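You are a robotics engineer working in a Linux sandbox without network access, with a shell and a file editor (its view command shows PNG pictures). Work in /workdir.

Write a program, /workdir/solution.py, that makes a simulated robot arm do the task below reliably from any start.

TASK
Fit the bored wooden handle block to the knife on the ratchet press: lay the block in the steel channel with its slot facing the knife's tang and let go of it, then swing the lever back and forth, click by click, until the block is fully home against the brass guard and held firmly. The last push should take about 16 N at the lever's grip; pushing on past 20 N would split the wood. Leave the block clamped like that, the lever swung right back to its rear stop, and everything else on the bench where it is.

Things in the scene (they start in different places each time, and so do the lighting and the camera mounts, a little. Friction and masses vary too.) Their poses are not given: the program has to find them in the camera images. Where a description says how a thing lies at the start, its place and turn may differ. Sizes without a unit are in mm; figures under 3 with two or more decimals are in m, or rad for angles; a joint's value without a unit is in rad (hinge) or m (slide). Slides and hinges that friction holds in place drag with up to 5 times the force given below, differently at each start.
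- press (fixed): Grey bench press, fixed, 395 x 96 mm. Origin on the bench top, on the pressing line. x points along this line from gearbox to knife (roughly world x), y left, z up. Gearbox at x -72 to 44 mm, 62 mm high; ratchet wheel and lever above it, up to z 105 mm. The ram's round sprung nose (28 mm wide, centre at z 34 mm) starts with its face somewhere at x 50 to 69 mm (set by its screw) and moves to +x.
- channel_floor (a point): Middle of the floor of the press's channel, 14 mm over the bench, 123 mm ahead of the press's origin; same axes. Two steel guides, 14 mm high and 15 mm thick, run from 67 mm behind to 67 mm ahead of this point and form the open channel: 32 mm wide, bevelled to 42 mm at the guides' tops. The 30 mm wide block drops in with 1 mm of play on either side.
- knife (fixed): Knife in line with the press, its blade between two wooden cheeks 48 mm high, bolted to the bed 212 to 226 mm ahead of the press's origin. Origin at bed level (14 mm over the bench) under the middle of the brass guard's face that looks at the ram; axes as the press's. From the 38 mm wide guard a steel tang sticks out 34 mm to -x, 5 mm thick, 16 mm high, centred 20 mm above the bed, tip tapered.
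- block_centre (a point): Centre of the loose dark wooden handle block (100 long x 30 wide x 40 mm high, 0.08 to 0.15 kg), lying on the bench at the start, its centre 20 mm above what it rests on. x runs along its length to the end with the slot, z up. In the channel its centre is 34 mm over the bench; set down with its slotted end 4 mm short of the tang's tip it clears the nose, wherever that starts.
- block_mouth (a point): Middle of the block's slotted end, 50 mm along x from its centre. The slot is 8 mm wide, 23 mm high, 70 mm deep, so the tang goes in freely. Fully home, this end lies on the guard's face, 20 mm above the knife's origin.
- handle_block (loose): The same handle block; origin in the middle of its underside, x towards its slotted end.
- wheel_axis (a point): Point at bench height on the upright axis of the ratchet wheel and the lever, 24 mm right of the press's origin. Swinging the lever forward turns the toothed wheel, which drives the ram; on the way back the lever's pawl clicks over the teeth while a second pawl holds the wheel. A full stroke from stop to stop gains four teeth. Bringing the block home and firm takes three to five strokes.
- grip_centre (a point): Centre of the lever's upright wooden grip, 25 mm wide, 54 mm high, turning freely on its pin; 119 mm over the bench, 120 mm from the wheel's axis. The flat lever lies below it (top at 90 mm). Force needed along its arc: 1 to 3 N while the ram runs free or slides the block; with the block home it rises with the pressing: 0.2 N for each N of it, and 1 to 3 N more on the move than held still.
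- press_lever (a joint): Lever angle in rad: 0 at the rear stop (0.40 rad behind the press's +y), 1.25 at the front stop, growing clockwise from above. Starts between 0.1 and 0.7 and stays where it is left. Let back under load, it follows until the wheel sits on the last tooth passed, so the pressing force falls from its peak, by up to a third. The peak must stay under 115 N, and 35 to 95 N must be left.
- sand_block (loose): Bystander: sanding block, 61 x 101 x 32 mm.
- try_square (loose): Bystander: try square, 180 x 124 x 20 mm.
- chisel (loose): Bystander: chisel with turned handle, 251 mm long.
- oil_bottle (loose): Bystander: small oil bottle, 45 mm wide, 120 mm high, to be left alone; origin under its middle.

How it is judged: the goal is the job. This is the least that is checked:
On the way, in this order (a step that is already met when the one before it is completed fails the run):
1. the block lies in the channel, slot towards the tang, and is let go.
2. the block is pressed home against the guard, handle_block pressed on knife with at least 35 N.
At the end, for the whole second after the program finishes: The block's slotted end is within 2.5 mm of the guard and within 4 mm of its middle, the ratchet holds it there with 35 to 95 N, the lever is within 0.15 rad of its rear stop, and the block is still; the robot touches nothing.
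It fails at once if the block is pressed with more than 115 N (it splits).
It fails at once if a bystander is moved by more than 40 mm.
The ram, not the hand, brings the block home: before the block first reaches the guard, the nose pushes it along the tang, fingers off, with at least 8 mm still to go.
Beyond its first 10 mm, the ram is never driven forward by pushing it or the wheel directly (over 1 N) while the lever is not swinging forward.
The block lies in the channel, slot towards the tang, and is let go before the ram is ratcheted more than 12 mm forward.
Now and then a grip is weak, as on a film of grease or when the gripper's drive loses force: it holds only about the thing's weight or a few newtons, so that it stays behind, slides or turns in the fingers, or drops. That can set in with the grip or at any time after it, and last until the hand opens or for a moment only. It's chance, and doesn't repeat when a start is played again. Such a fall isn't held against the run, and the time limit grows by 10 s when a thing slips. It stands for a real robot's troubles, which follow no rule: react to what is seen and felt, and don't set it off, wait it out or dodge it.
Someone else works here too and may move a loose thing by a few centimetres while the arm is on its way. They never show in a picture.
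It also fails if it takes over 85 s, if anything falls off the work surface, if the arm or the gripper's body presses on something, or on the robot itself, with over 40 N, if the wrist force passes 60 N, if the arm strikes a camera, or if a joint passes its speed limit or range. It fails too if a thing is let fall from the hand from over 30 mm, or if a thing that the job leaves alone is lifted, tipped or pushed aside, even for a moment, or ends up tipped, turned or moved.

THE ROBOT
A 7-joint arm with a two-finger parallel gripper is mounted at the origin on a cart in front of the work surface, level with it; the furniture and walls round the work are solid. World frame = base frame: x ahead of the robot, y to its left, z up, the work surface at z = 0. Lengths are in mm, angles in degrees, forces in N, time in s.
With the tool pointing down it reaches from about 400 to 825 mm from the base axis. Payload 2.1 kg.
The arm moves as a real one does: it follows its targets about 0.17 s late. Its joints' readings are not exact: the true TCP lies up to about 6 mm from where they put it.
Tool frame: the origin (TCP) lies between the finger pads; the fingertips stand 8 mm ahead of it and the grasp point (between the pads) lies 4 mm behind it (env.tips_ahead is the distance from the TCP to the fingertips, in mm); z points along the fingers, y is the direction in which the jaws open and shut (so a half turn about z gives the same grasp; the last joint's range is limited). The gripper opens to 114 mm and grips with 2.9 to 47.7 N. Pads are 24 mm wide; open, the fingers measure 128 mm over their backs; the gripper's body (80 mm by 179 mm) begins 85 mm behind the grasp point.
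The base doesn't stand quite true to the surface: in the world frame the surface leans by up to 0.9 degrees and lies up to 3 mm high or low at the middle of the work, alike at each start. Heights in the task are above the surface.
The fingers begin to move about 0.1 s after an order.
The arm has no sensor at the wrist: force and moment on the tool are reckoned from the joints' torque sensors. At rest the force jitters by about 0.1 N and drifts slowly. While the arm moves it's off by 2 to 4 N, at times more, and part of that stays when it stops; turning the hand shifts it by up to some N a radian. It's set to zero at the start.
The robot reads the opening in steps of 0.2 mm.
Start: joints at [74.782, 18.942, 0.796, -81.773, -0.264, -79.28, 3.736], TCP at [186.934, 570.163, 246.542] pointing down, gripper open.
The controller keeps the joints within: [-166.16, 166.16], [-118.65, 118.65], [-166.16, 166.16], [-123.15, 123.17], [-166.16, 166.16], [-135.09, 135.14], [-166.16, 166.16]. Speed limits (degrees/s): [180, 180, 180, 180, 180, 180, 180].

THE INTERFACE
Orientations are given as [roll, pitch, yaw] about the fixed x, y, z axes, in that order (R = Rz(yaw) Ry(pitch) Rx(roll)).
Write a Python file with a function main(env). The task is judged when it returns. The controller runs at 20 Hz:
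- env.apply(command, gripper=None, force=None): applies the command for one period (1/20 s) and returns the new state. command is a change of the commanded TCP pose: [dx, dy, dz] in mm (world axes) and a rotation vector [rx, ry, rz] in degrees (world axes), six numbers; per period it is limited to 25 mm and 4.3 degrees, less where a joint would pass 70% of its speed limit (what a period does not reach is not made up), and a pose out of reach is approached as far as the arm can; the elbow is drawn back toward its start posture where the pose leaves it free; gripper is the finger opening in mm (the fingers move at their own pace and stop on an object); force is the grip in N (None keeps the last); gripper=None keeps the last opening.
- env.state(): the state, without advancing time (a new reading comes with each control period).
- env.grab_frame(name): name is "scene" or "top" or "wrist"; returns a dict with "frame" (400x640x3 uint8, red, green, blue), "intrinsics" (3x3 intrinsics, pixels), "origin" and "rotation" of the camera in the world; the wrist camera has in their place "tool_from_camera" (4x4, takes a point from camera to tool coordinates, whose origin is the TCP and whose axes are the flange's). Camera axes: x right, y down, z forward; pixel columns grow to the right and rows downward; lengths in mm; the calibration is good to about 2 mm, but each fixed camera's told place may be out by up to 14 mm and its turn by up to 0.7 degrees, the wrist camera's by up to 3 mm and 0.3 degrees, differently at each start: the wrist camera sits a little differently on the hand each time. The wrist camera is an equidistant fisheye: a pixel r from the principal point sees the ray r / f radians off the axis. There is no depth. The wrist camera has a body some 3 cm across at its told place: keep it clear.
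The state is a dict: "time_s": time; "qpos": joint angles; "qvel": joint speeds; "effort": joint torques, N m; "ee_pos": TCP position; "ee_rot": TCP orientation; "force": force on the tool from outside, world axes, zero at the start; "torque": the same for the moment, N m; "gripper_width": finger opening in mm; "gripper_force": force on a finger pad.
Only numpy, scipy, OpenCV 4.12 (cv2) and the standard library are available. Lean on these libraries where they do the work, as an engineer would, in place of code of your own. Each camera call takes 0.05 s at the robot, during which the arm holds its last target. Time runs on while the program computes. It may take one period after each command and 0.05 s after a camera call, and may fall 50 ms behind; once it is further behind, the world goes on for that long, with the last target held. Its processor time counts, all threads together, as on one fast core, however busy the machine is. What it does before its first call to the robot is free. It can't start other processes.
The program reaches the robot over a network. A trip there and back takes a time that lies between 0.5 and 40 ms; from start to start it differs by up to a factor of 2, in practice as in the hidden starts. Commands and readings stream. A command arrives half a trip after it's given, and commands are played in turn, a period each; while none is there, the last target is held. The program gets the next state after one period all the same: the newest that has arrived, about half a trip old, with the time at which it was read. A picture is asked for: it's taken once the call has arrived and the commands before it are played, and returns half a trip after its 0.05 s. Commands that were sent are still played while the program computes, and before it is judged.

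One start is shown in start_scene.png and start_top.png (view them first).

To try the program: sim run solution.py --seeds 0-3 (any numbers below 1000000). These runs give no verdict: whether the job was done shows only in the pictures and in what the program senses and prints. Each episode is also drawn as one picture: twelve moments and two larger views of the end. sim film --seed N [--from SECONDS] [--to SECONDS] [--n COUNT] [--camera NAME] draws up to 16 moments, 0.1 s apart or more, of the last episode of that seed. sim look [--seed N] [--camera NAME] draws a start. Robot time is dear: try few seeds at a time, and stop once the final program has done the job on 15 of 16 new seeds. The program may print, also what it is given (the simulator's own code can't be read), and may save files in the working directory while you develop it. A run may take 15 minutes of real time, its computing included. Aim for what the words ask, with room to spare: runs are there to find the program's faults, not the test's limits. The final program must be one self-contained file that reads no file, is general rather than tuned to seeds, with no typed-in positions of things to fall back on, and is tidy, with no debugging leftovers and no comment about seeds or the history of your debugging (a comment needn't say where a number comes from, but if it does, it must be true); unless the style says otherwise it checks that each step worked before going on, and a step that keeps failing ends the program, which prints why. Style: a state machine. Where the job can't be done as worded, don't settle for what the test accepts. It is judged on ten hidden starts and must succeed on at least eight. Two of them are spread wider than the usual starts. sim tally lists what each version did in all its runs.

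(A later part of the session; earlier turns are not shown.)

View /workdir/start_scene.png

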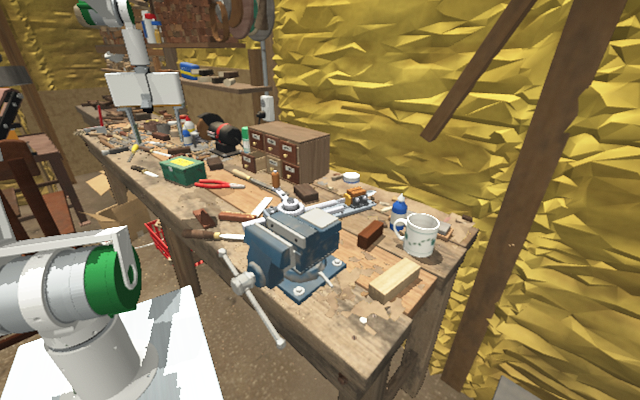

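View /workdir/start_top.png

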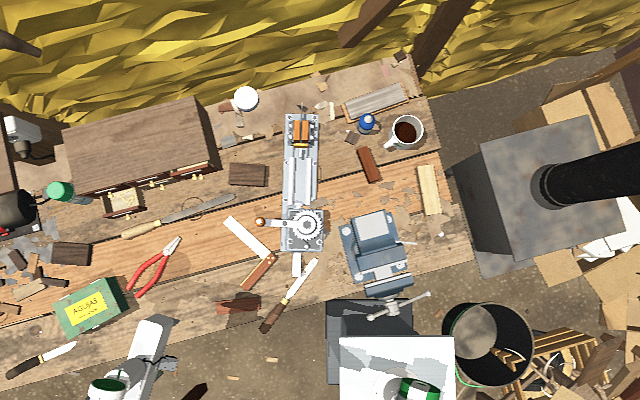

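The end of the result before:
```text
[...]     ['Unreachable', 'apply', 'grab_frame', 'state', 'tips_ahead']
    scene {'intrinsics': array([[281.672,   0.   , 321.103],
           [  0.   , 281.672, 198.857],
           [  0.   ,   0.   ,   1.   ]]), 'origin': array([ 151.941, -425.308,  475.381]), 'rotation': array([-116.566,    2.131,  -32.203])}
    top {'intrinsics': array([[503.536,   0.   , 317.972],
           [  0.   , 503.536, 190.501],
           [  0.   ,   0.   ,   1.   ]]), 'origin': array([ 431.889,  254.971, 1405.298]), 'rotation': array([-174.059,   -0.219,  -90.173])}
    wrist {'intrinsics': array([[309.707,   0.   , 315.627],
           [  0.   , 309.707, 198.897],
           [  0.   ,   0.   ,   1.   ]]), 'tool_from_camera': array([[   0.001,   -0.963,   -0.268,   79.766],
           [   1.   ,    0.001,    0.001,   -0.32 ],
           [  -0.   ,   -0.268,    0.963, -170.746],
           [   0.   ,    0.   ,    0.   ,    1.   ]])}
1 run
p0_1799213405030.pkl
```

```bash
cd /workdir; cat > a.py <<'E'
import pickle,glob,numpy as np,cv2
from scipy.spatial.transform import Rotation as Ro
o=pickle.load(open(glob.glob('d/p0*')[0],'rb'))
f=o['top'];R=Ro.from_euler('xyz',f['rotation'],degrees=True).as_matrix()
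def bp(u,v,z):
    d=R@np.linalg.solve(f['intrinsics'],[u,v,1]);return (f['origin']+d*(z-f['origin'][2])/d[2]).round()
for n,u,v,z in [('wheel',322,223,100),('knife',327,128,60),('block',361,169,40),('bottle',374,128,80),('mug',421,135,90),('vice',380,232,150),('grip',277,207,146),('drawer',225,160,150)]: print(n,bp(u,v,z))
cv2.imwrite('m.png',cv2.resize(f['frame'][80:320,220:460,::-1],None,fx=4,fy=4,interpolation=cv2.INTER_CUBIC))
E
python3 a.py; for s in $(seq 6 29); do sim look --seed $s --camera top >/dev/null; done; python3 -c "
import cv2,numpy as np
ims=[cv2.resize(cv2.imread(f'pics/look_{i}.png')[80:300,220:450],None,fx=1.3,fy=1.3) for i in range(9,33)]
cv2.imwrite('m2.png',np.vstack([np.hstack(ims[i:i+6]) for i in range(0,24,6)]))"
```

View /workdir/m.png

View /workdir/m2.png

```text
wheel [483. 239. 100.]
knife [743. 224.  60.]
block [633. 131.  40.]
bottle [738.  99.  80.]
mug [716. -25.  90.]
vice [458.  96. 150.]
grip [522. 353. 146.]
drawer [640. 484. 150.]
```

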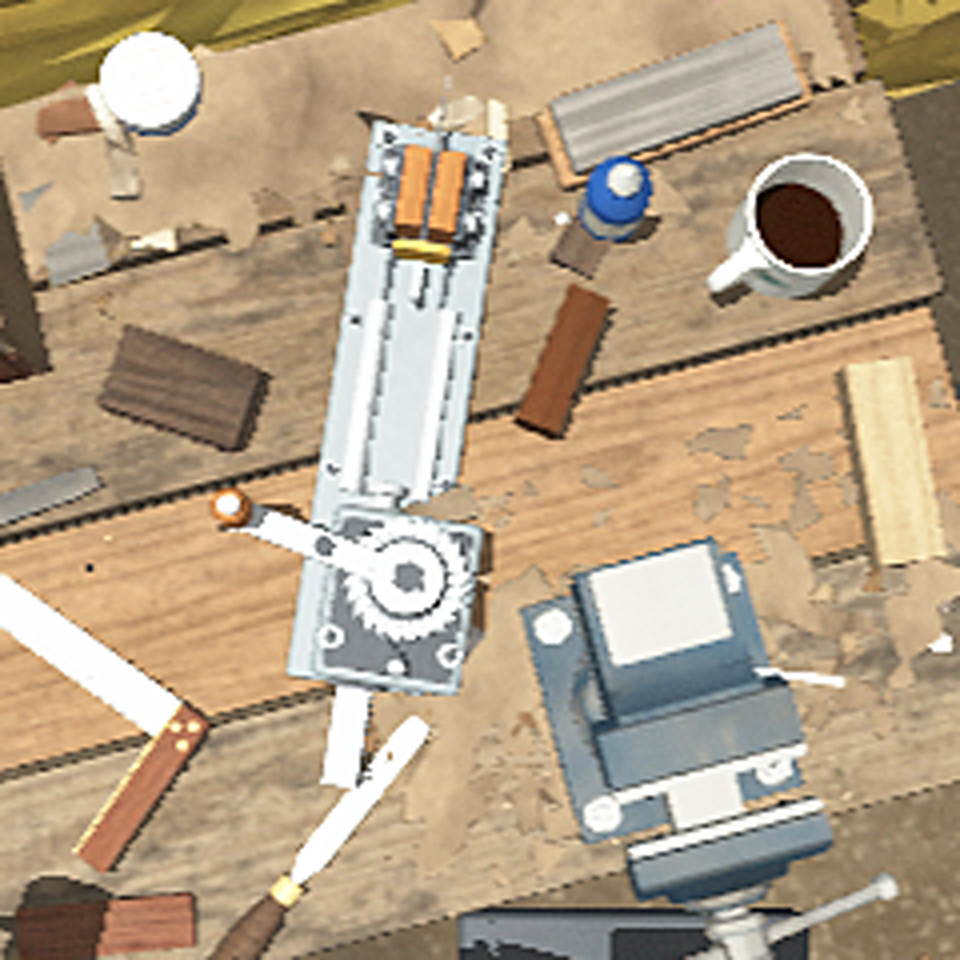

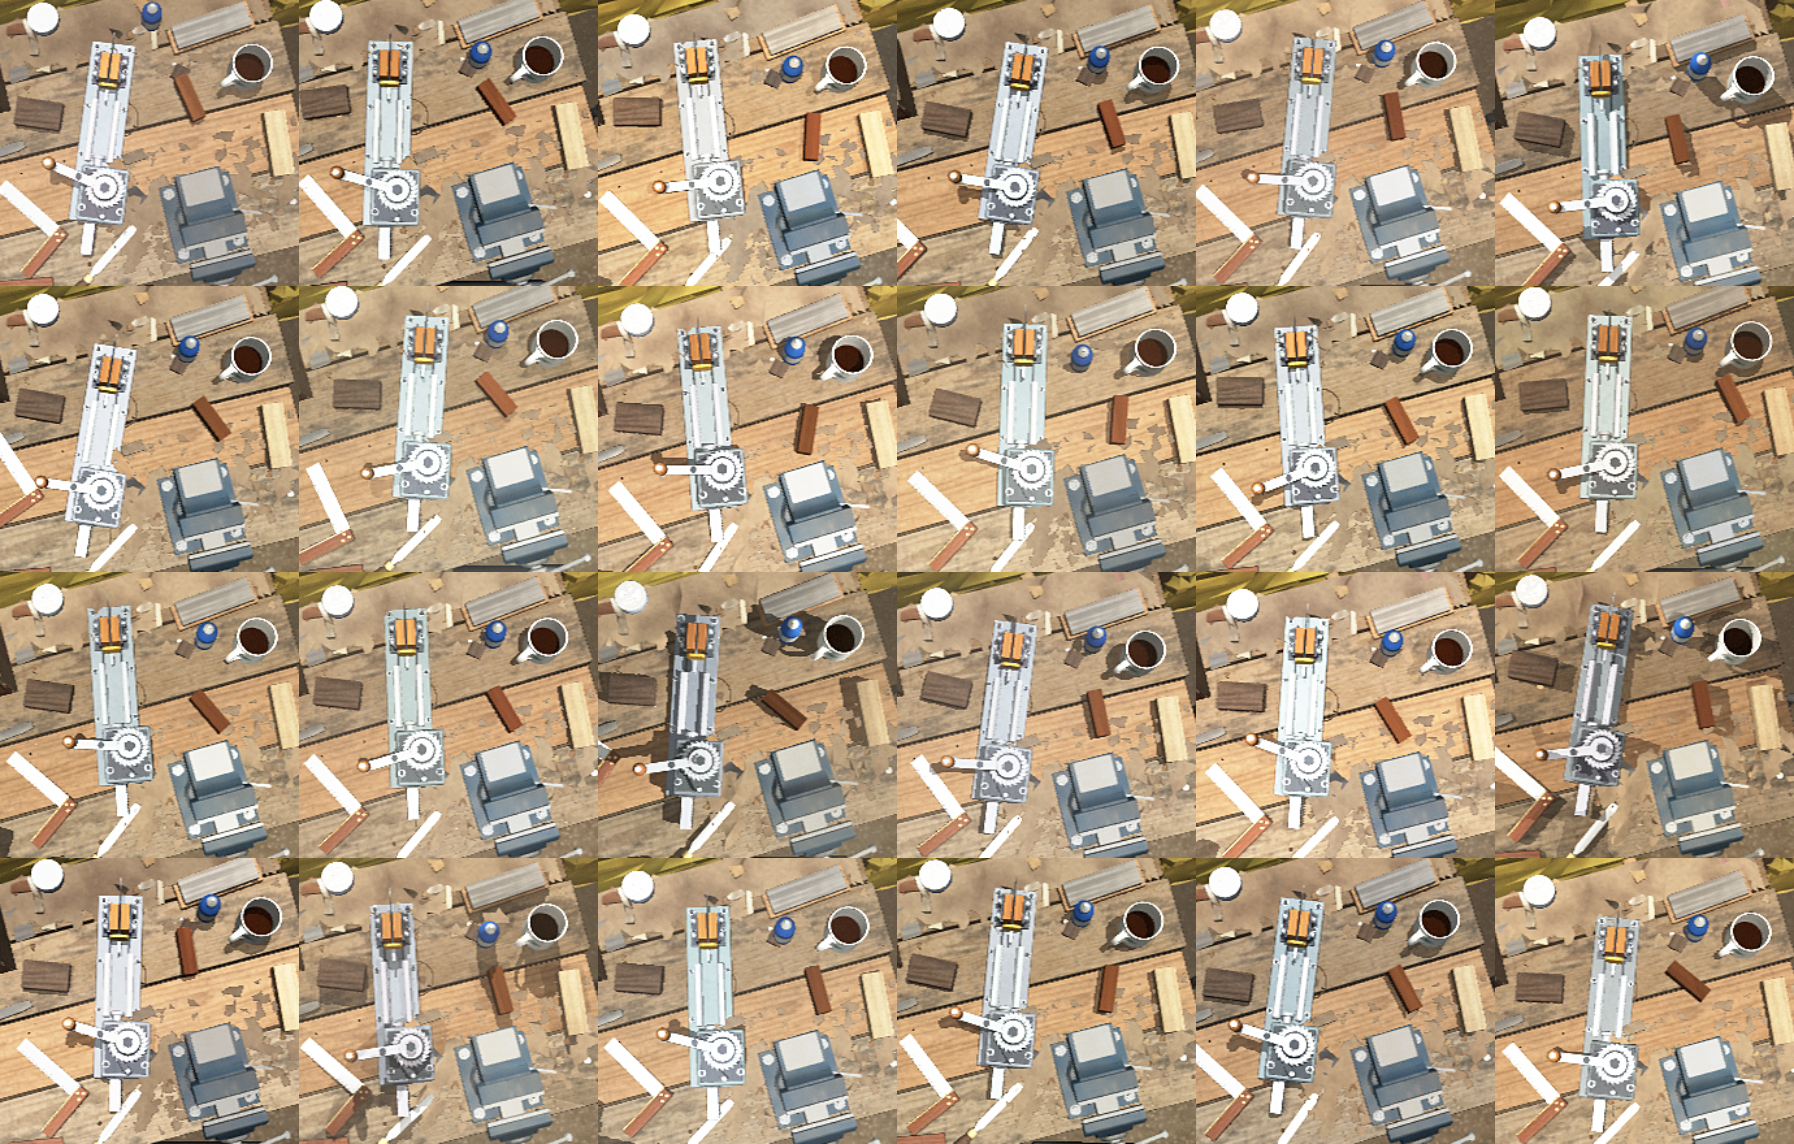

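```bash
cd /workdir; cat > p1.py <<'E'
import numpy as np, pickle, time
from scipy.spatial.transform import Rotation as Ro
def main(env):
    np.set_printoptions(precision=2,suppress=True)
    s=env.state(); o={'top':env.grab_frame('top'),'scene':env.grab_frame('scene'),'views':[],'log':[]}
    P=s['ee_pos'].copy(); R=Ro.from_euler('xyz',s['ee_rot'],degrees=True)
    def go(p,yaw,v=250,pitch=0,g=None):
        nonlocal P,R
        R1=Ro.from_euler('xyz',[180,pitch,yaw],degrees=True); d=np.array(p)-P; w=(R1*R.inv()).as_rotvec(degrees=True)
        n=int(max(np.linalg.norm(d)/v,np.linalg.norm(w)/50,0.4)*20*1.5)
        u=np.diff((1-np.cos(np.linspace(0,np.pi,n+1)))/2)
        for k in u: o['log'].append(env.apply(np.r_[d*k,w*k],gripper=g))
        for k in range(10): s=env.apply(np.zeros(6)); o['log'].append(s)
        P=np.array(p,float);R=R1
        print(round(s['time_s'],2),s['ee_pos']-P,s['ee_rot'],s['force'],s['qpos'])
        o['views'].append((env.grab_frame('wrist'),s))
    go([620,265,230],0,350)
    go([630,265,130],0)
    go([640,180,200],0,g=70)
    go([700,100,170],18)
    go([630,90,150],18)
    pickle.dump(o,open('d/p1_%d.pkl'%(time.time()*1000),'wb'))
E
sim run p1.py --seeds 0; sim run p1.py --seeds 20; ls d
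cat > a.py <<'E'
import pickle,glob,numpy as np,cv2
fs=sorted(glob.glob('d/p1*'))[-2:]
cols=[np.vstack([v[0]['frame'][...,::-1] for v in pickle.load(open(f,'rb'))['views']]) for f in fs]
cv2.imwrite('m.png',np.hstack(cols))
E
python3 a.py
```

View /workdir/m.png

```text
seed 0: ran (9.03 s)
  peaks (forces smoothed over 0.04 s; joint_speed as a share of its limit): {'wrist_N': 1.21, 'joint_speed': 0.31}
  printed:
    2.88 [ 4.02 -1.26 -1.25] [179.61   0.24  -0.1 ] [ 6.41 -7.96 -0.62] [ 32.31  31.24 -10.24 -67.51   5.08 -82.06  22.9 ]
    4.06 [ 3.84 -2.13  0.65] [179.68   0.11  -0.14] [ 6.05 -6.4   0.51] [ 29.3   34.26  -5.69 -74.96   3.12 -71.18  23.71]
    5.29 [ 3.6  -1.51  0.19] [179.68   0.16  -0.05] [ 5.95 -7.84 -0.7 ] [ 21.12  29.26  -3.62 -73.32   1.55 -77.72  17.67]
    6.47 [ 3.82 -1.5   1.13] [179.67   0.02  17.97] [ 5.82 -4.29  0.23] [ 10.18  34.32   1.54 -68.74  -1.23 -76.94  -6.23]
    7.64 [ 3.61 -1.7   0.11] [179.69   0.21  17.92] [ 7.78 -4.37 -0.97] [ 11.28  26.93   0.19 -83.15  -0.44 -70.1   -6.32]
seed 0 drawn, picture: /workdir/pics/film_2_0.png
1 run
seed 20: ran (8.99 s)
  peaks (forces smoothed over 0.04 s; joint_speed as a share of its limit): {'wrist_N': 1.2, 'joint_speed': 0.31}; upsets: ['handle_block was moved 26 mm at 3.2 s']
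  printed:
    2.88 [ 4.03 -1.25 -1.25] [179.61   0.24  -0.1 ] [ 6.31 -2.23  0.15] [ 32.29  31.23 -10.19 -67.51   5.06 -82.07  22.91]
    4.05 [ 3.84 -2.16  0.57] [179.68   0.12  -0.14] [ 6.37 -2.93  1.11] [ 29.28  34.26  -5.66 -74.96   3.1  -71.18  23.73]
    5.28 [ 3.63 -1.5   0.24] [179.69   0.16  -0.05] [ 6.57 -3.29  0.11] [ 21.11  29.26  -3.6  -73.32   1.54 -77.72  17.68]
    6.44 [ 3.8  -1.5   1.09] [179.67   0.03  17.97] [ 5.48 -0.54  1.84] [ 10.18  34.32   1.55 -68.74  -1.24 -76.95  -6.23]
    7.61 [ 3.6  -1.72  0.14] [179.69   0.2   17.91] [ 6.17 -0.64 -0.2 ] [ 11.28  26.93   0.19 -83.15  -0.44 -70.09  -6.31]
seed 20 drawn, picture: /workdir/pics/film_3_20.png
1 run
p0_1799213405030.pkl
p1_1799213621637.pkl
p1_1799213653373.pkl
```

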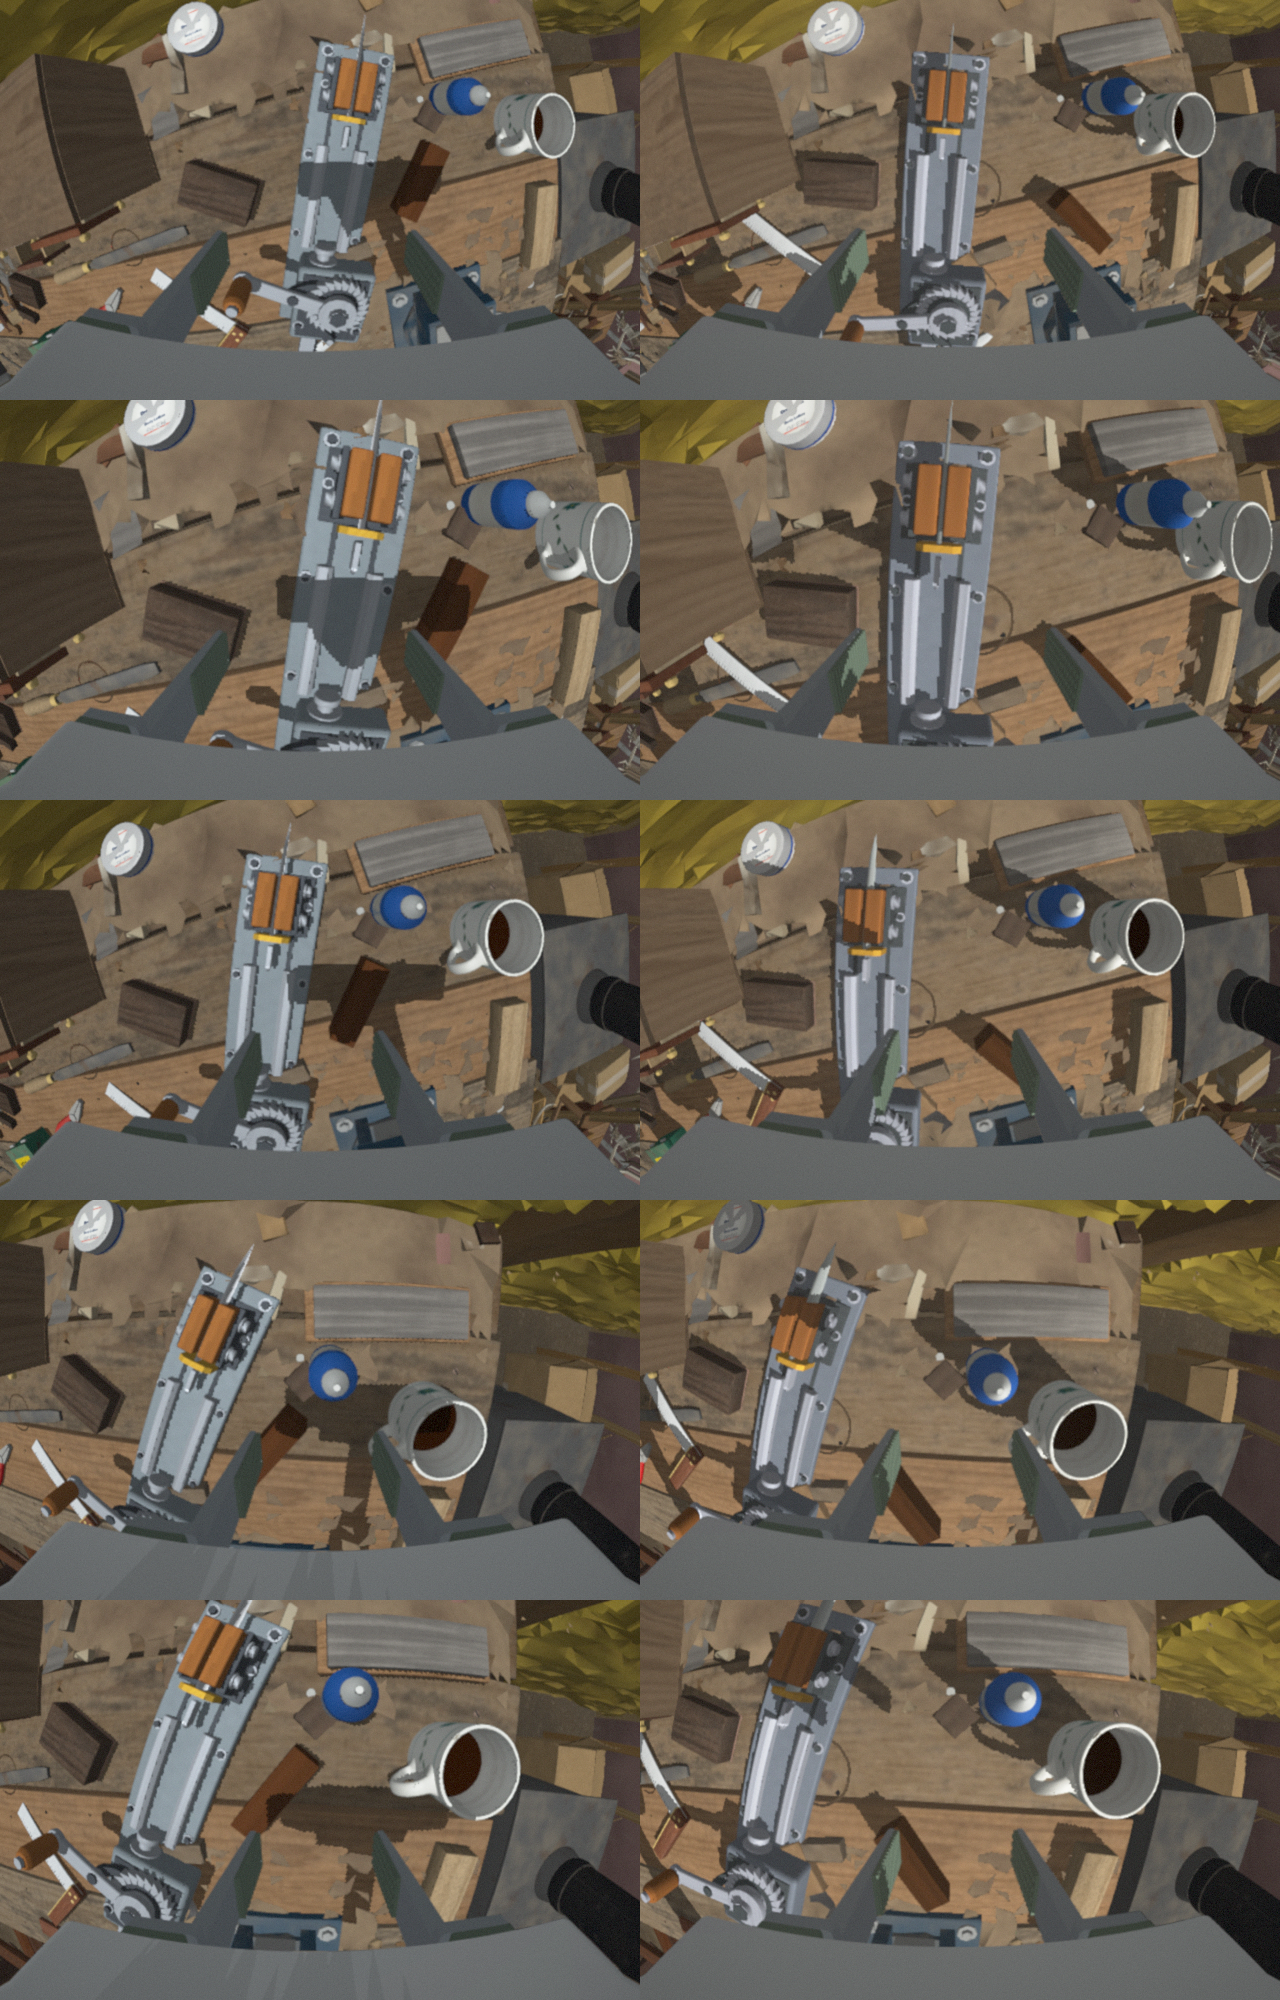

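```bash
cd /workdir; cat > a.py <<'E'
import pickle,glob,numpy as np,cv2
np.set_printoptions(precision=2,suppress=True,linewidth=150)
fs=sorted(glob.glob('d/p1*'))
O=[pickle.load(open(f,'rb')) for f in fs]
def cr(s,v,x,y,r=60,k=4):
    im=O[s]['views'][v][0]['frame'][y-r:y+r,x-r:x+r,::-1]
    im=(255*(np.clip(im/160,0,1))**0.6).astype('u1')
    return cv2.resize(im,None,fx=k,fy=k,interpolation=cv2.INTER_CUBIC)
cv2.imwrite('m.png',np.vstack([np.hstack([cr(0,2,360,200),cr(0,3,280,230),cr(0,4,275,190)]),np.hstack([cr(1,0,440,220),cr(1,2,360,250),cr(1,4,275,260)])]))
cv2.imwrite('m2.png',np.hstack([cv2.resize(O[s]['views'][1][0]['frame'][0:360,220:440,::-1],None,fx=3.5,fy=3.5,interpolation=cv2.INTER_CUBIC) for s in (0,1)]))
for o in O:
  print(o['views'][0][0]['tool_from_camera'],o['views'][0][0]['intrinsics'])
  for s in o['log'][:6]+o['log'][40:56]: print(round(s['time_s'],3),s['ee_pos'],s['force'])
E
python3 a.py
```

View /workdir/m.png

View /workdir/m2.png

```text
[[   0.     -0.96   -0.27   79.77]
 [   1.      0.      0.     -0.32]
 [  -0.     -0.27    0.96 -170.75]
 [   0.      0.      0.      1.  ]] [[309.71   0.   315.63]
 [  0.   309.71 198.9 ]
 [  0.     0.     1.  ]]
0.183 [183.15 572.49 246.26] [-0.11  0.12  0.23]
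0.233 [183.2  572.48 246.27] [-0.4  -0.23 -0.21]
0.283 [183.09 572.51 246.27] [-0.31 -0.56 -0.11]
0.333 [183.27 572.47 246.53] [-1.1  -0.66 -0.2 ]
0.383 [184.7  572.   246.99] [-1.11  0.09 -0.26]
0.433 [187.64 570.78 247.75] [-1.49  0.32 -0.76]
2.183 [592.15 279.34 232.65] [ 6.2  -6.3  -0.11]
2.233 [599.45 273.77 232.45] [ 5.27 -6.26 -0.77]
2.283 [605.73 269.39 232.23] [ 6.14 -5.62 -0.39]
2.333 [610.97 266.48 231.93] [ 6.67 -6.9  -1.26]
2.383 [615.09 264.68 231.55] [ 5.72 -6.81 -1.6 ]
2.433 [618.24 263.38 231.2 ] [ 5.88 -6.98 -0.24]
2.483 [620.42 262.57 230.89] [ 6.34 -7.54 -1.16]
2.533 [621.74 262.32 230.68] [ 5.9  -7.59 -0.44]
2.583 [622.45 262.5  230.56] [ 6.95 -7.33 -0.53]
2.633 [622.83 262.76 230.46] [ 6.67 -7.43 -0.43]
2.683 [623.1  263.02 230.1 ] [ 6.64 -7.67 -0.71]
2.733 [623.33 263.26 229.72] [ 6.46 -7.74 -0.97]
2.783 [623.55 263.47 229.37] [ 6.59 -7.56 -1.08]
2.833 [623.78 263.61 229.01] [ 6.42 -7.84 -0.4 ]
2.883 [624.02 263.74 228.75] [ 6.41 -7.96 -0.62]
3.008 [624.62 263.82 229.82] [ 6.73 -7.32 -0.73]
[[   0.     -0.96   -0.27   79.77]
 [   1.      0.      0.     -0.32]
 [  -0.     -0.27    0.96 -170.75]
 [   0.      0.      0.      1.  ]] [[309.71   0.   315.63]
 [  0.   309.71 198.9 ]
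 [  0.     0.     1.  ]]
0.183 [183.15 572.5  246.26] [-0.02  0.61  0.28]
0.233 [183.2  572.49 246.27] [0.05 0.33 0.39]
0.283 [183.11 572.49 246.31] [-0.03  0.27  0.43]
0.333 [183.38 572.43 246.57] [-0.7   0.48  0.54]
0.383 [185.1  571.86 247.1 ] [-0.99  1.24  0.15]
0.433 [188.26 570.48 247.86] [-0.96  1.17 -0.5 ]
2.183 [593.44 278.33 232.63] [ 6.72 -2.18  0.59]
2.233 [600.53 272.95 232.4 ] [ 6.36 -2.04  0.39]
2.283 [606.68 268.82 232.19] [ 6.45 -2.69  0.85]
2.333 [611.73 266.1  231.88] [ 6.33 -2.6   0.47]
2.383 [615.67 264.44 231.48] [ 6.15 -1.98  1.26]
2.433 [618.68 263.2  231.15] [ 6.32 -1.61  1.27]
2.483 [620.68 262.49 230.86] [ 6.17 -2.24  0.8 ]
2.533 [621.88 262.34 230.66] [ 5.35 -1.49  0.81]
2.583 [622.52 262.55 230.57] [ 4.97 -1.53 -0.18]
2.633 [622.89 262.82 230.44] [ 5.02 -1.76  0.05]
2.683 [623.12 263.05 230.03] [ 5.26 -1.82 -0.53]
2.733 [623.37 263.31 229.68] [ 5.83 -2.21  0.13]
2.783 [623.58 263.49 229.32] [ 6.11 -2.46  0.13]
2.833 [623.81 263.63 228.97] [ 6.15 -1.89  0.47]
2.883 [624.03 263.75 228.75] [ 6.31 -2.23  0.15]
3.0 [624.61 263.82 229.82] [ 6.83 -2.54  0.5 ]
```

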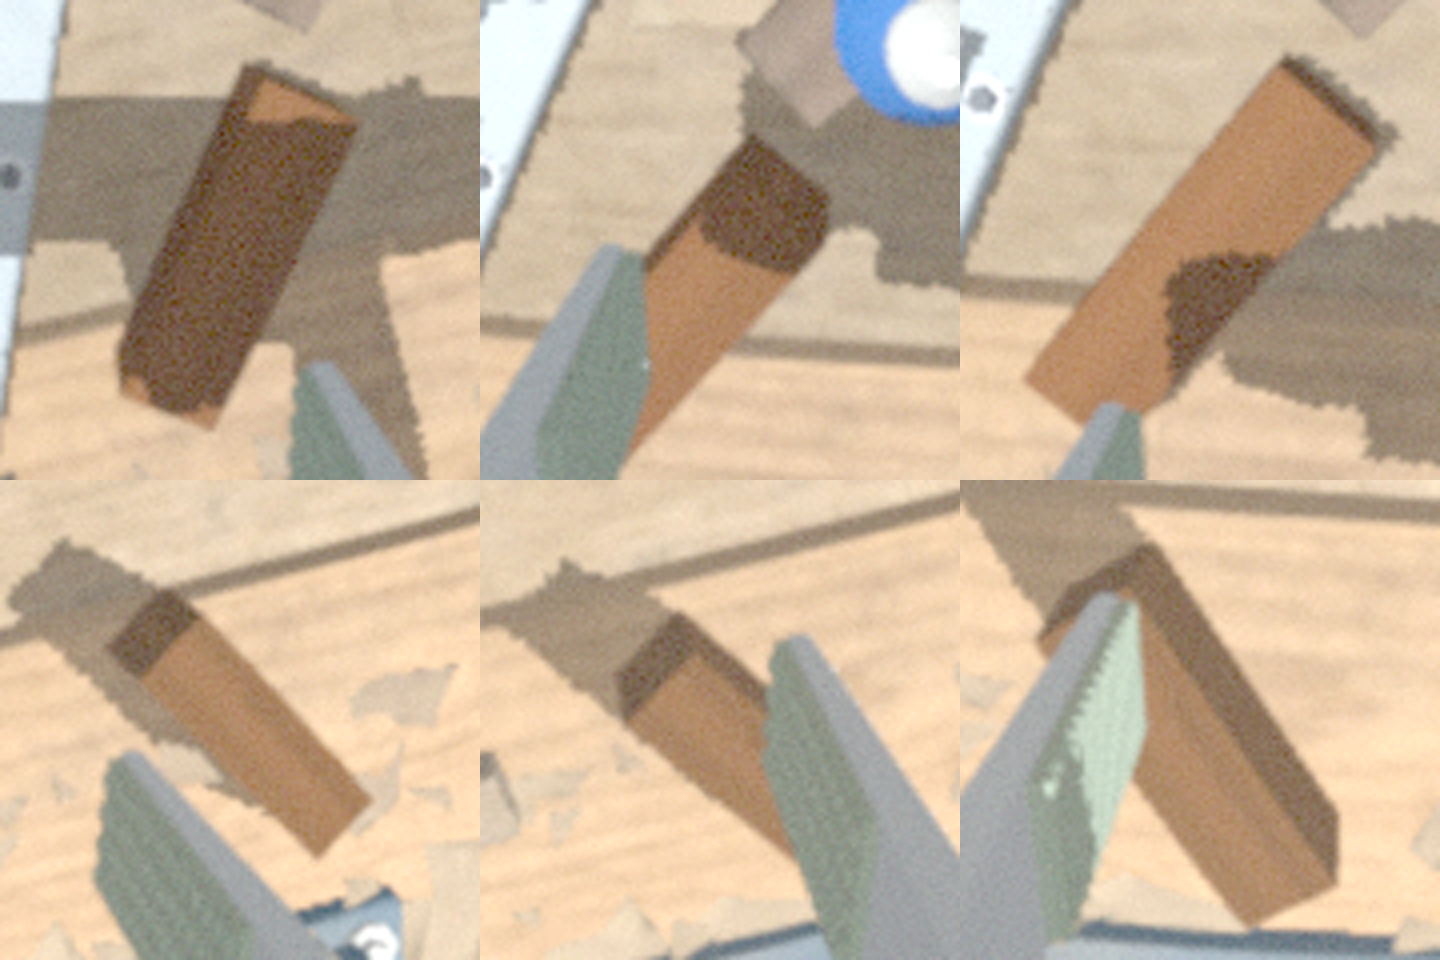

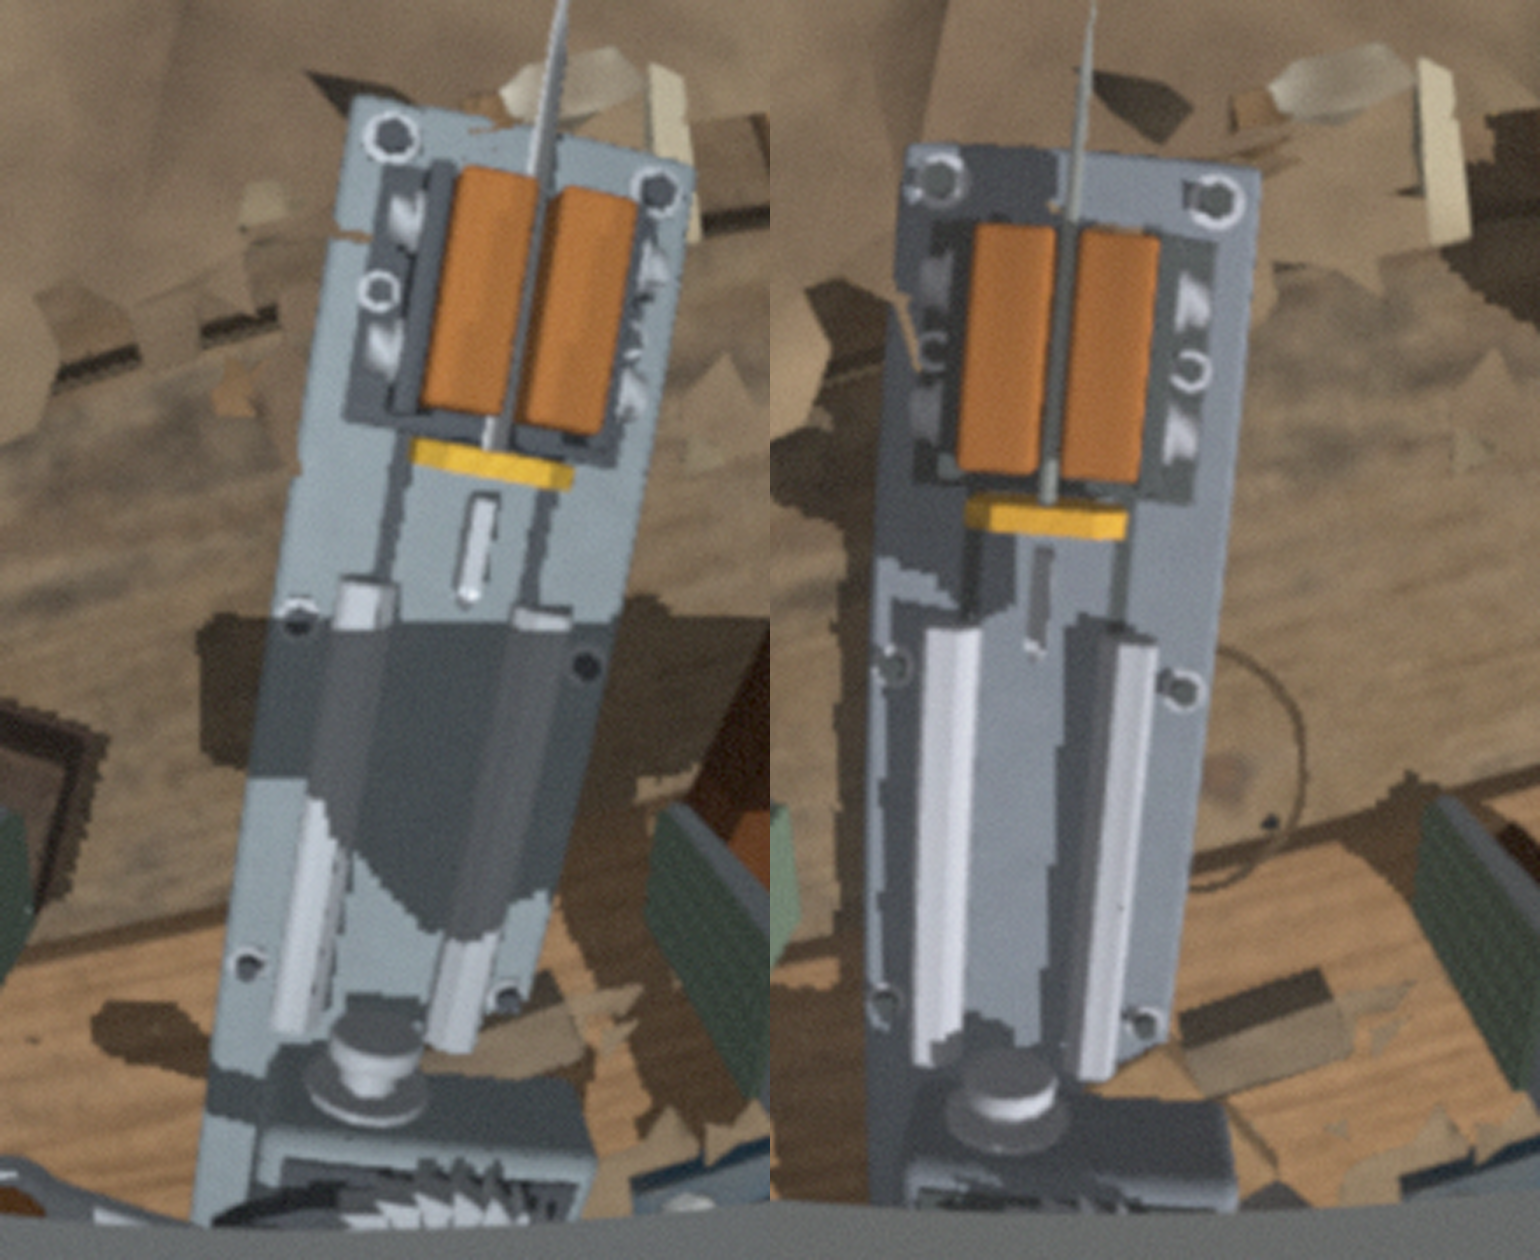

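```bash
cd /workdir; cat > a.py <<'E'
import pickle,glob,numpy as np,cv2
fs=sorted(glob.glob('d/p1*'))
O=[pickle.load(open(f,'rb')) for f in fs]
ims=[O[0]['views'][0][0]['frame'],O[1]['views'][0][0]['frame'],O[0]['top']['frame'],O[1]['top']['frame'],cv2.imread('pics/look_28.png')[...,::-1]]
rows=[]
for im in ims:
    f=np.log(cv2.GaussianBlur(im.astype('f4'),(0,0),0.8)+2)
    a=f[...,0]-f[...,1]; b=f[...,1]-f[...,2]
    cm=lambda x:cv2.applyColorMap(np.clip((x+0.2)/1.2*255,0,255).astype('u1'),cv2.COLORMAP_TURBO)
    rows.append(np.hstack([im[...,::-1],cm(a),cm(b)]))
cv2.imwrite('m.png',np.vstack(rows))
E
python3 a.py
```

View /workdir/m.png

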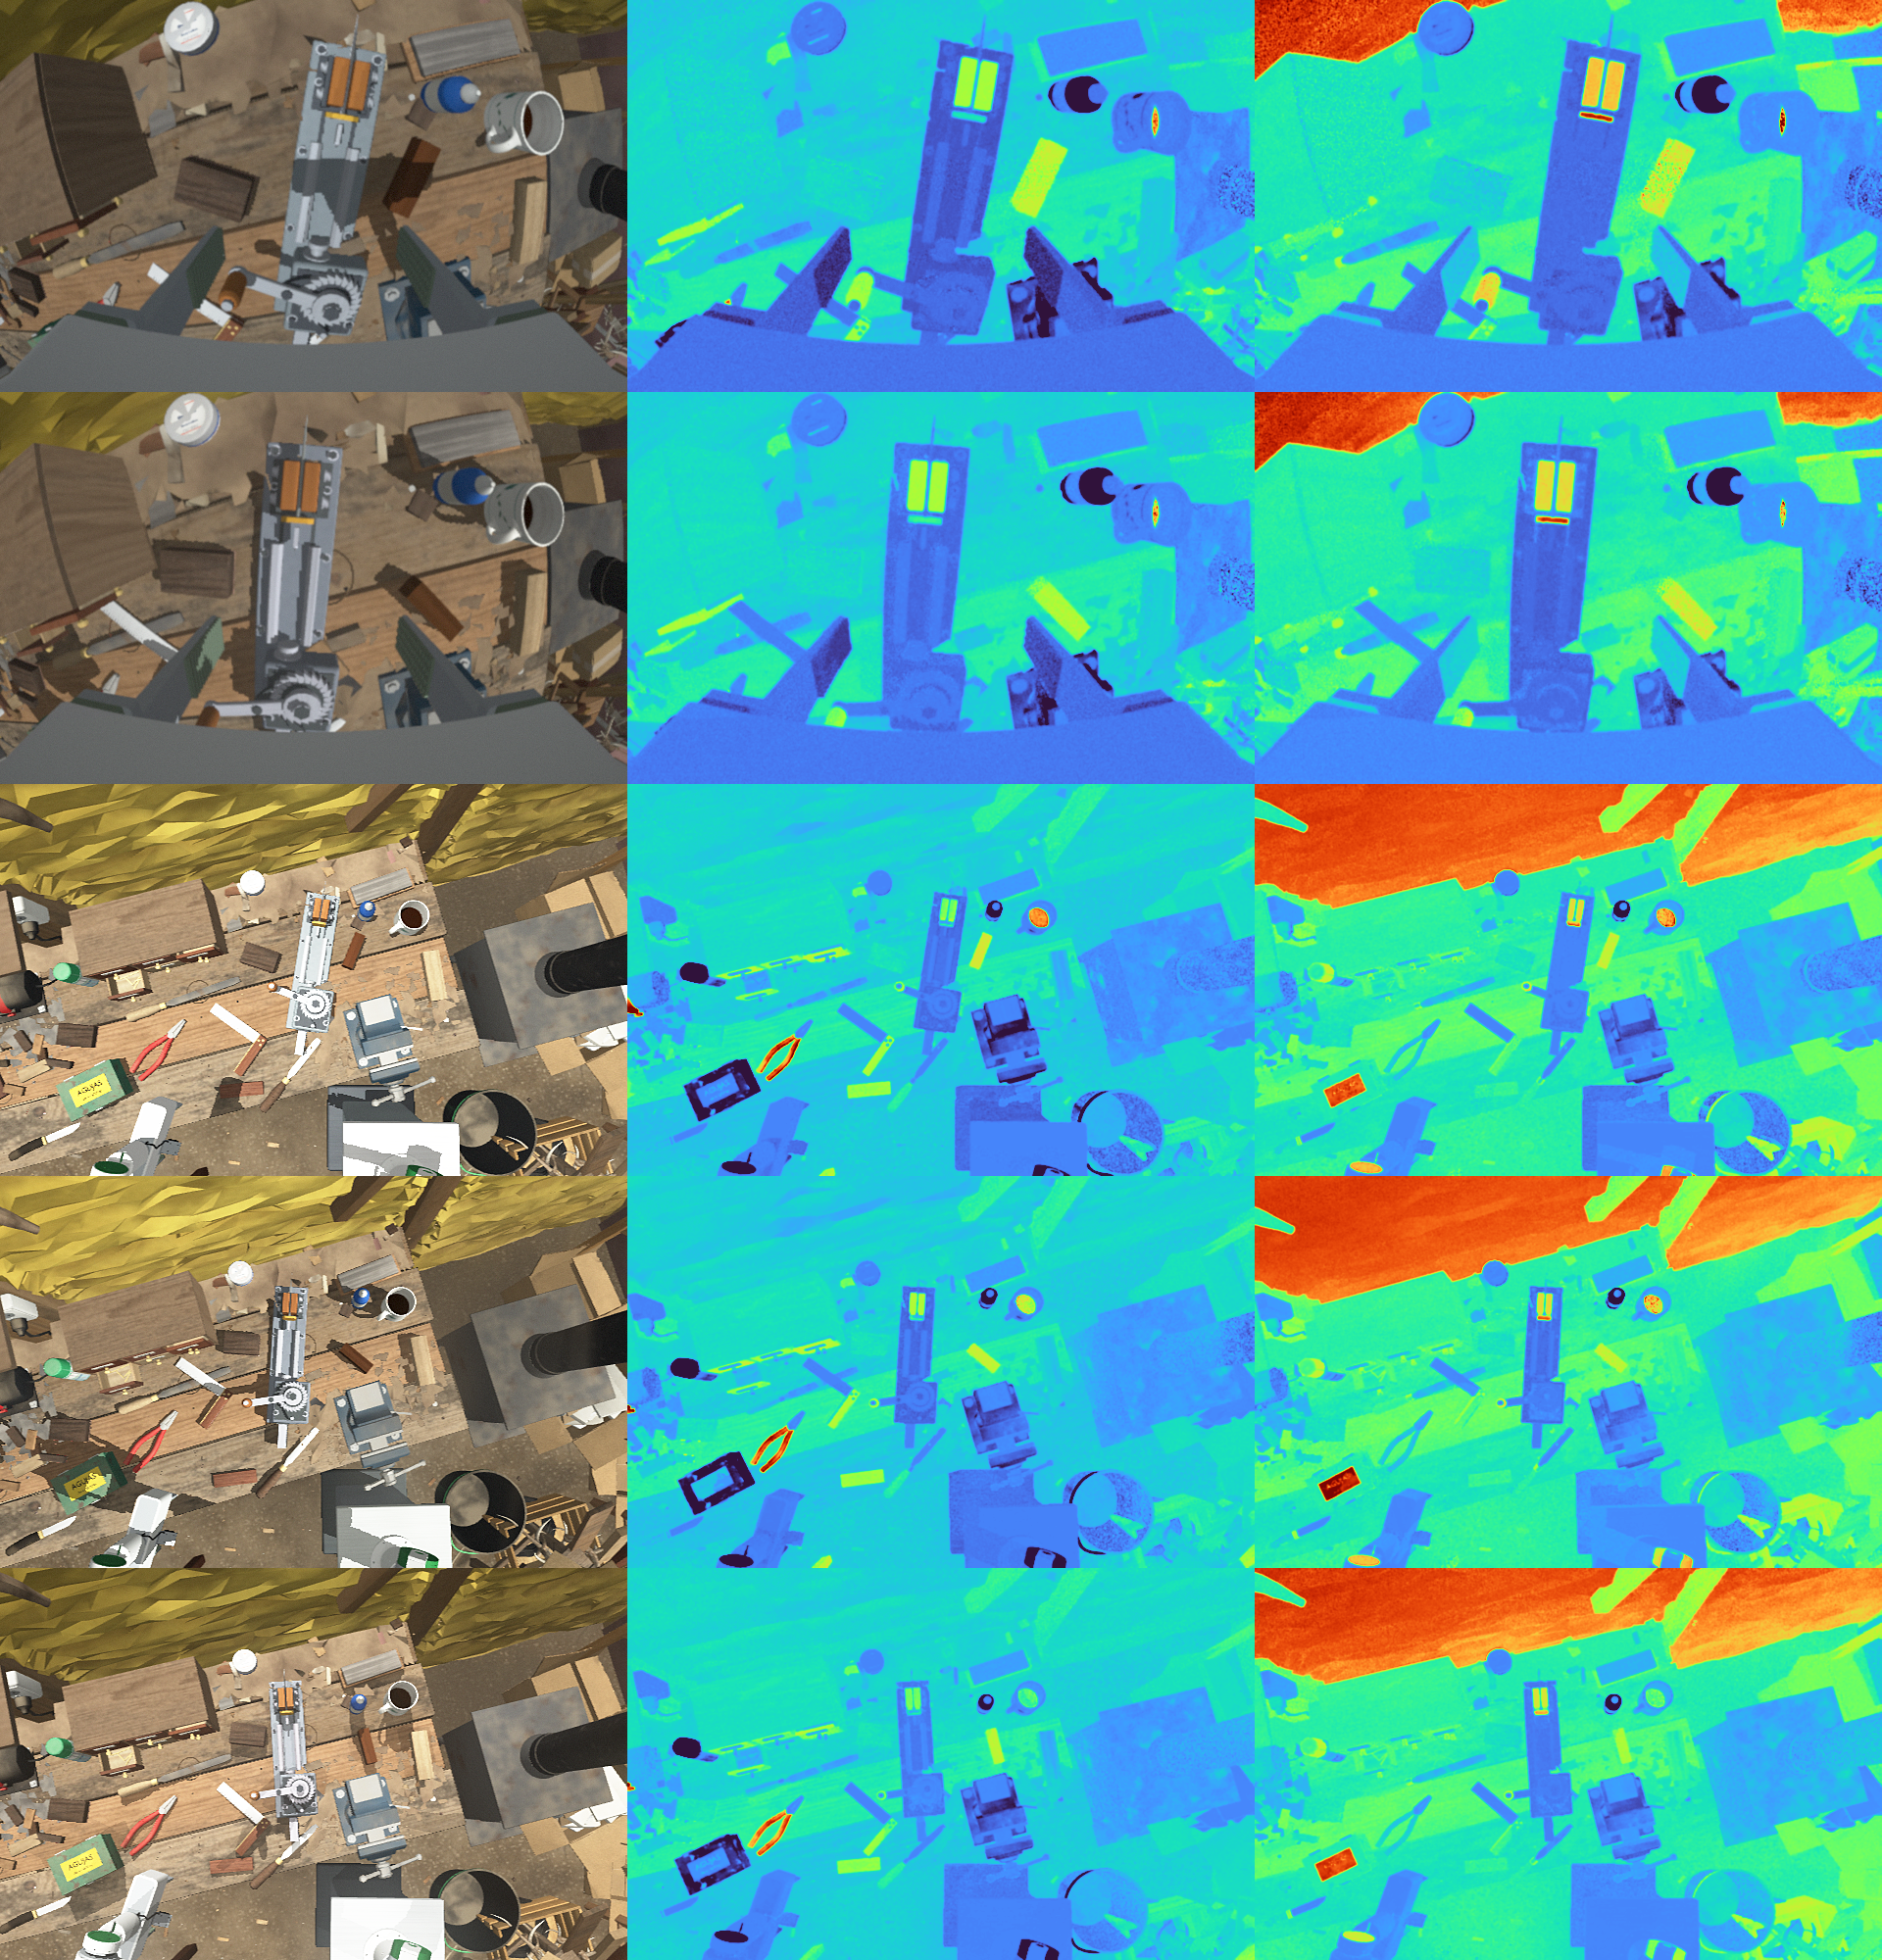

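```bash
cd /workdir; cat > vis.py <<'E'
import cv2
import numpy as np
from scipy.optimize import least_squares
from scipy.spatial.transform import Rotation

def rot(rpy): return Rotation.from_euler("xyz", rpy, degrees=True).as_matrix()
def rz(a):
    c,s=np.cos(a),np.sin(a); return np.array([[c,-s,0],[s,c,0],[0,0,1.]])
class View:
    def __init__(self, shot, state=None):
        self.K=np.asarray(shot["intrinsics"],float)
        self.fisheye="tool_from_camera" in shot
        if self.fisheye:
            T=np.asarray(shot["tool_from_camera"]); Rt=rot(state["ee_rot"])
            self.R=Rt@T[:3,:3]; self.o=state["ee_pos"]+Rt@T[:3,3]
        else:
            self.R=rot(shot["rotation"]); self.o=np.asarray(shot["origin"],float)
        self.rgb=cv2.GaussianBlur(shot["frame"].astype(np.float32),(0,0),0.7)
        lg=np.log(self.rgb+2)
        self.red=lg[...,0]-lg[...,1]; self.yellow=lg[...,1]-lg[...,2]; self.warm=self.red+self.yellow
    def project(self,p):
        c=(np.asarray(p,float)-self.o)@self.R
        if self.fisheye:
            r=np.hypot(c[...,0],c[...,1])+1e-9; k=np.arctan2(r,c[...,2])/r
        else: k=1/c[...,2]
        return c[...,:2]*k[...,None]*self.K[0,0]+self.K[:2,2]
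    def sample(self,im,uv):
        uv=uv.astype(np.float32)
        return cv2.remap(im,uv[...,0],uv[...,1],cv2.INTER_LINEAR,borderMode=cv2.BORDER_REPLICATE)
def grid(xs,ys,z):
    X,Y=np.meshgrid(xs,ys,indexing='ij'); return np.dstack([X,Y,np.full(X.shape,float(z))])
def search(view,im,z,template,half,yaws,centre,span,step):
    best=(-9,)
    a=np.arange(-half[0],half[0]+1,step); b=np.arange(-half[1],half[1]+1,step)
    T=template(*np.meshgrid(a,b,indexing='ij')).astype('f4')
    for yaw in yaws:
        g=grid(np.arange(-span-half[0],span+half[0],step),np.arange(-span-half[1],span+half[1],step),z)@rz(yaw).T+[*centre,0]
        sc=cv2.matchTemplate(view.sample(im,view.project(g)),T,cv2.TM_CCORR)
        i,j=np.unravel_index(sc.argmax(),sc.shape)
        if sc[i,j]>best[0]: best=(sc[i,j],g[i+len(a)//2,j+len(b)//2],yaw)
    return best
def box(x,y,x0,x1,hy): return (x>=x0)&(x<=x1)&(abs(y)<=hy)
def contrast(pos,neg): return pos/pos.sum()-neg/neg.sum()
def press_t(x,y):
    x=x+123
    bed=box(x,y,-72,323,46); ch=box(x,y,225,300,24)
    return 0.3*contrast(ch,box(x,y,150,323,46)&~ch)+contrast(box(x,y,30,339,64)&~box(x,y,0,323,48),bed&~ch)
def block_t(x,y):
    return contrast(box(x,y,-49,49,14),box(x,y,-64,64,30)&~box(x,y,-53,53,19))
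E
cat > a.py <<'E'
from vis import *
import pickle,glob,time
top=pickle.load(open(glob.glob('d/p0*')[0],'rb'))['top']
out=[]
for i in list(range(1,7))+list(range(9,33)):
    f=dict(top,frame=cv2.imread(f'pics/look_{i}.png')[...,::-1].copy()); v=View(f); t=time.time()
    p=search(v,np.clip(v.warm,0,1),20,press_t,(216,64),np.radians(np.arange(-30,31,2)),(600,200),300,4)
    feat=np.clip(np.minimum(v.red,v.yellow+0.1),0.2,0.7)
    b=search(v,feat,30,block_t,(64,32),np.radians(np.arange(-90,90,6)),(600,200),350,4)
    print(i,round(p[0],2),p[1].round(),np.degrees(p[2]).round(),round(b[0],2),b[1].round(),np.degrees(b[2]).round(),round(time.time()-t,2))
O=[pickle.load(open(f,'rb')) for f in sorted(glob.glob('d/p1*'))]
E
python3 a.py
```

```text
1 0.55 [606. 244.  20.] -8.0 0.28 [633. 131.  30.] -24.0 0.28
2 0.65 [617. 306.  20.] 6.0 0.29 [657.  95.  30.] 18.0 0.24
3 0.57 [628. 280.  20.] 0.0 0.29 [602. 125.  30.] 36.0 0.26
4 0.55 [590. 284.  20.] 4.0 0.28 [637.  96.  30.] 42.0 0.29
5 0.54 [563. 295.  20.] -4.0 0.31 [582.  63.  30.] 12.0 0.27
6 0.57 [590. 280.  20.] 4.0 0.31 [652.  92.  30.] 36.0 0.25
9 0.49 [599. 305.  20.] -8.0 0.22 [674. 117.  30.] 24.0 0.2
10 0.6 [601. 332.  20.] -2.0 0.33 [665. 101.  30.] 36.0 0.2
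11 0.58 [606. 297.  20.] 6.0 0.36 [592.  66.  30.] -6.0 0.18
12 0.6 [594. 274.  20.] -8.0 0.34 [617.  65.  30.] 18.0 0.18
13 0.55 [606. 284.  20.] -4.0 0.27 [636.  99.  30.] 12.0 0.26
14 0.59 [577. 291.  20.] 2.0 0.27 [587. 134.  30.] 12.0 0.28
15 0.56 [558. 309.  20.] -10.0 0.26 [600.  74.  30.] 36.0 0.22
16 0.51 [620. 263.  20.] -4.0 0.25 [654. 101.  30.] 42.0 0.21
17 0.59 [603. 289.  20.] 6.0 0.26 [576.  76.  30.] -12.0 0.2
18 0.51 [618. 255.  20.] -2.0 0.27 [598.  49.  30.] -6.0 0.2
19 0.55 [609. 297.  20.] 4.0 0.31 [596.  86.  30.] 24.0 0.18
20 0.6 [623. 283.  20.] -2.0 0.26 [645.  16.  30.] 24.0 0.17
21 0.58 [615. 277.  20.] 4.0 0.28 [585.  76.  30.] 42.0 0.19
22 0.53 [609. 288.  20.] 2.0 0.31 [590.  86.  30.] 30.0 0.16
23 0.58 [596. 321.  20.] -4.0 0.23 [590. 126.  30.] 48.0 0.18
24 0.49 [581. 290.  20.] -6.0 0.24 [580.  91.  30.] 12.0 0.17
25 0.53 [591. 297.  20.] -4.0 0.32 [565. 104.  30.] 30.0 0.27
26 0.63 [622. 298.  20.] -8.0 0.29 [599.  79.  30.] 12.0 0.31
27 0.54 [611. 272.  20.] -2.0 0.34 [683. 122.  30.] 6.0 0.27
28 0.54 [592. 316.  20.] 4.0 0.21 [601.  92.  30.] 12.0 0.32
29 0.49 [589. 284.  20.] 2.0 0.24 [600.  55.  30.] 12.0 0.31
30 0.56 [630. 286.  20.] -4.0 0.3 [605.  73.  30.] -6.0 0.34
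31 0.54 [600. 317.  20.] -6.0 0.28 [603.  79.  30.] 30.0 0.34
32 0.59 [560. 277.  20.] -6.0 0.3 [619. 110.  30.] 48.0 0.33
```

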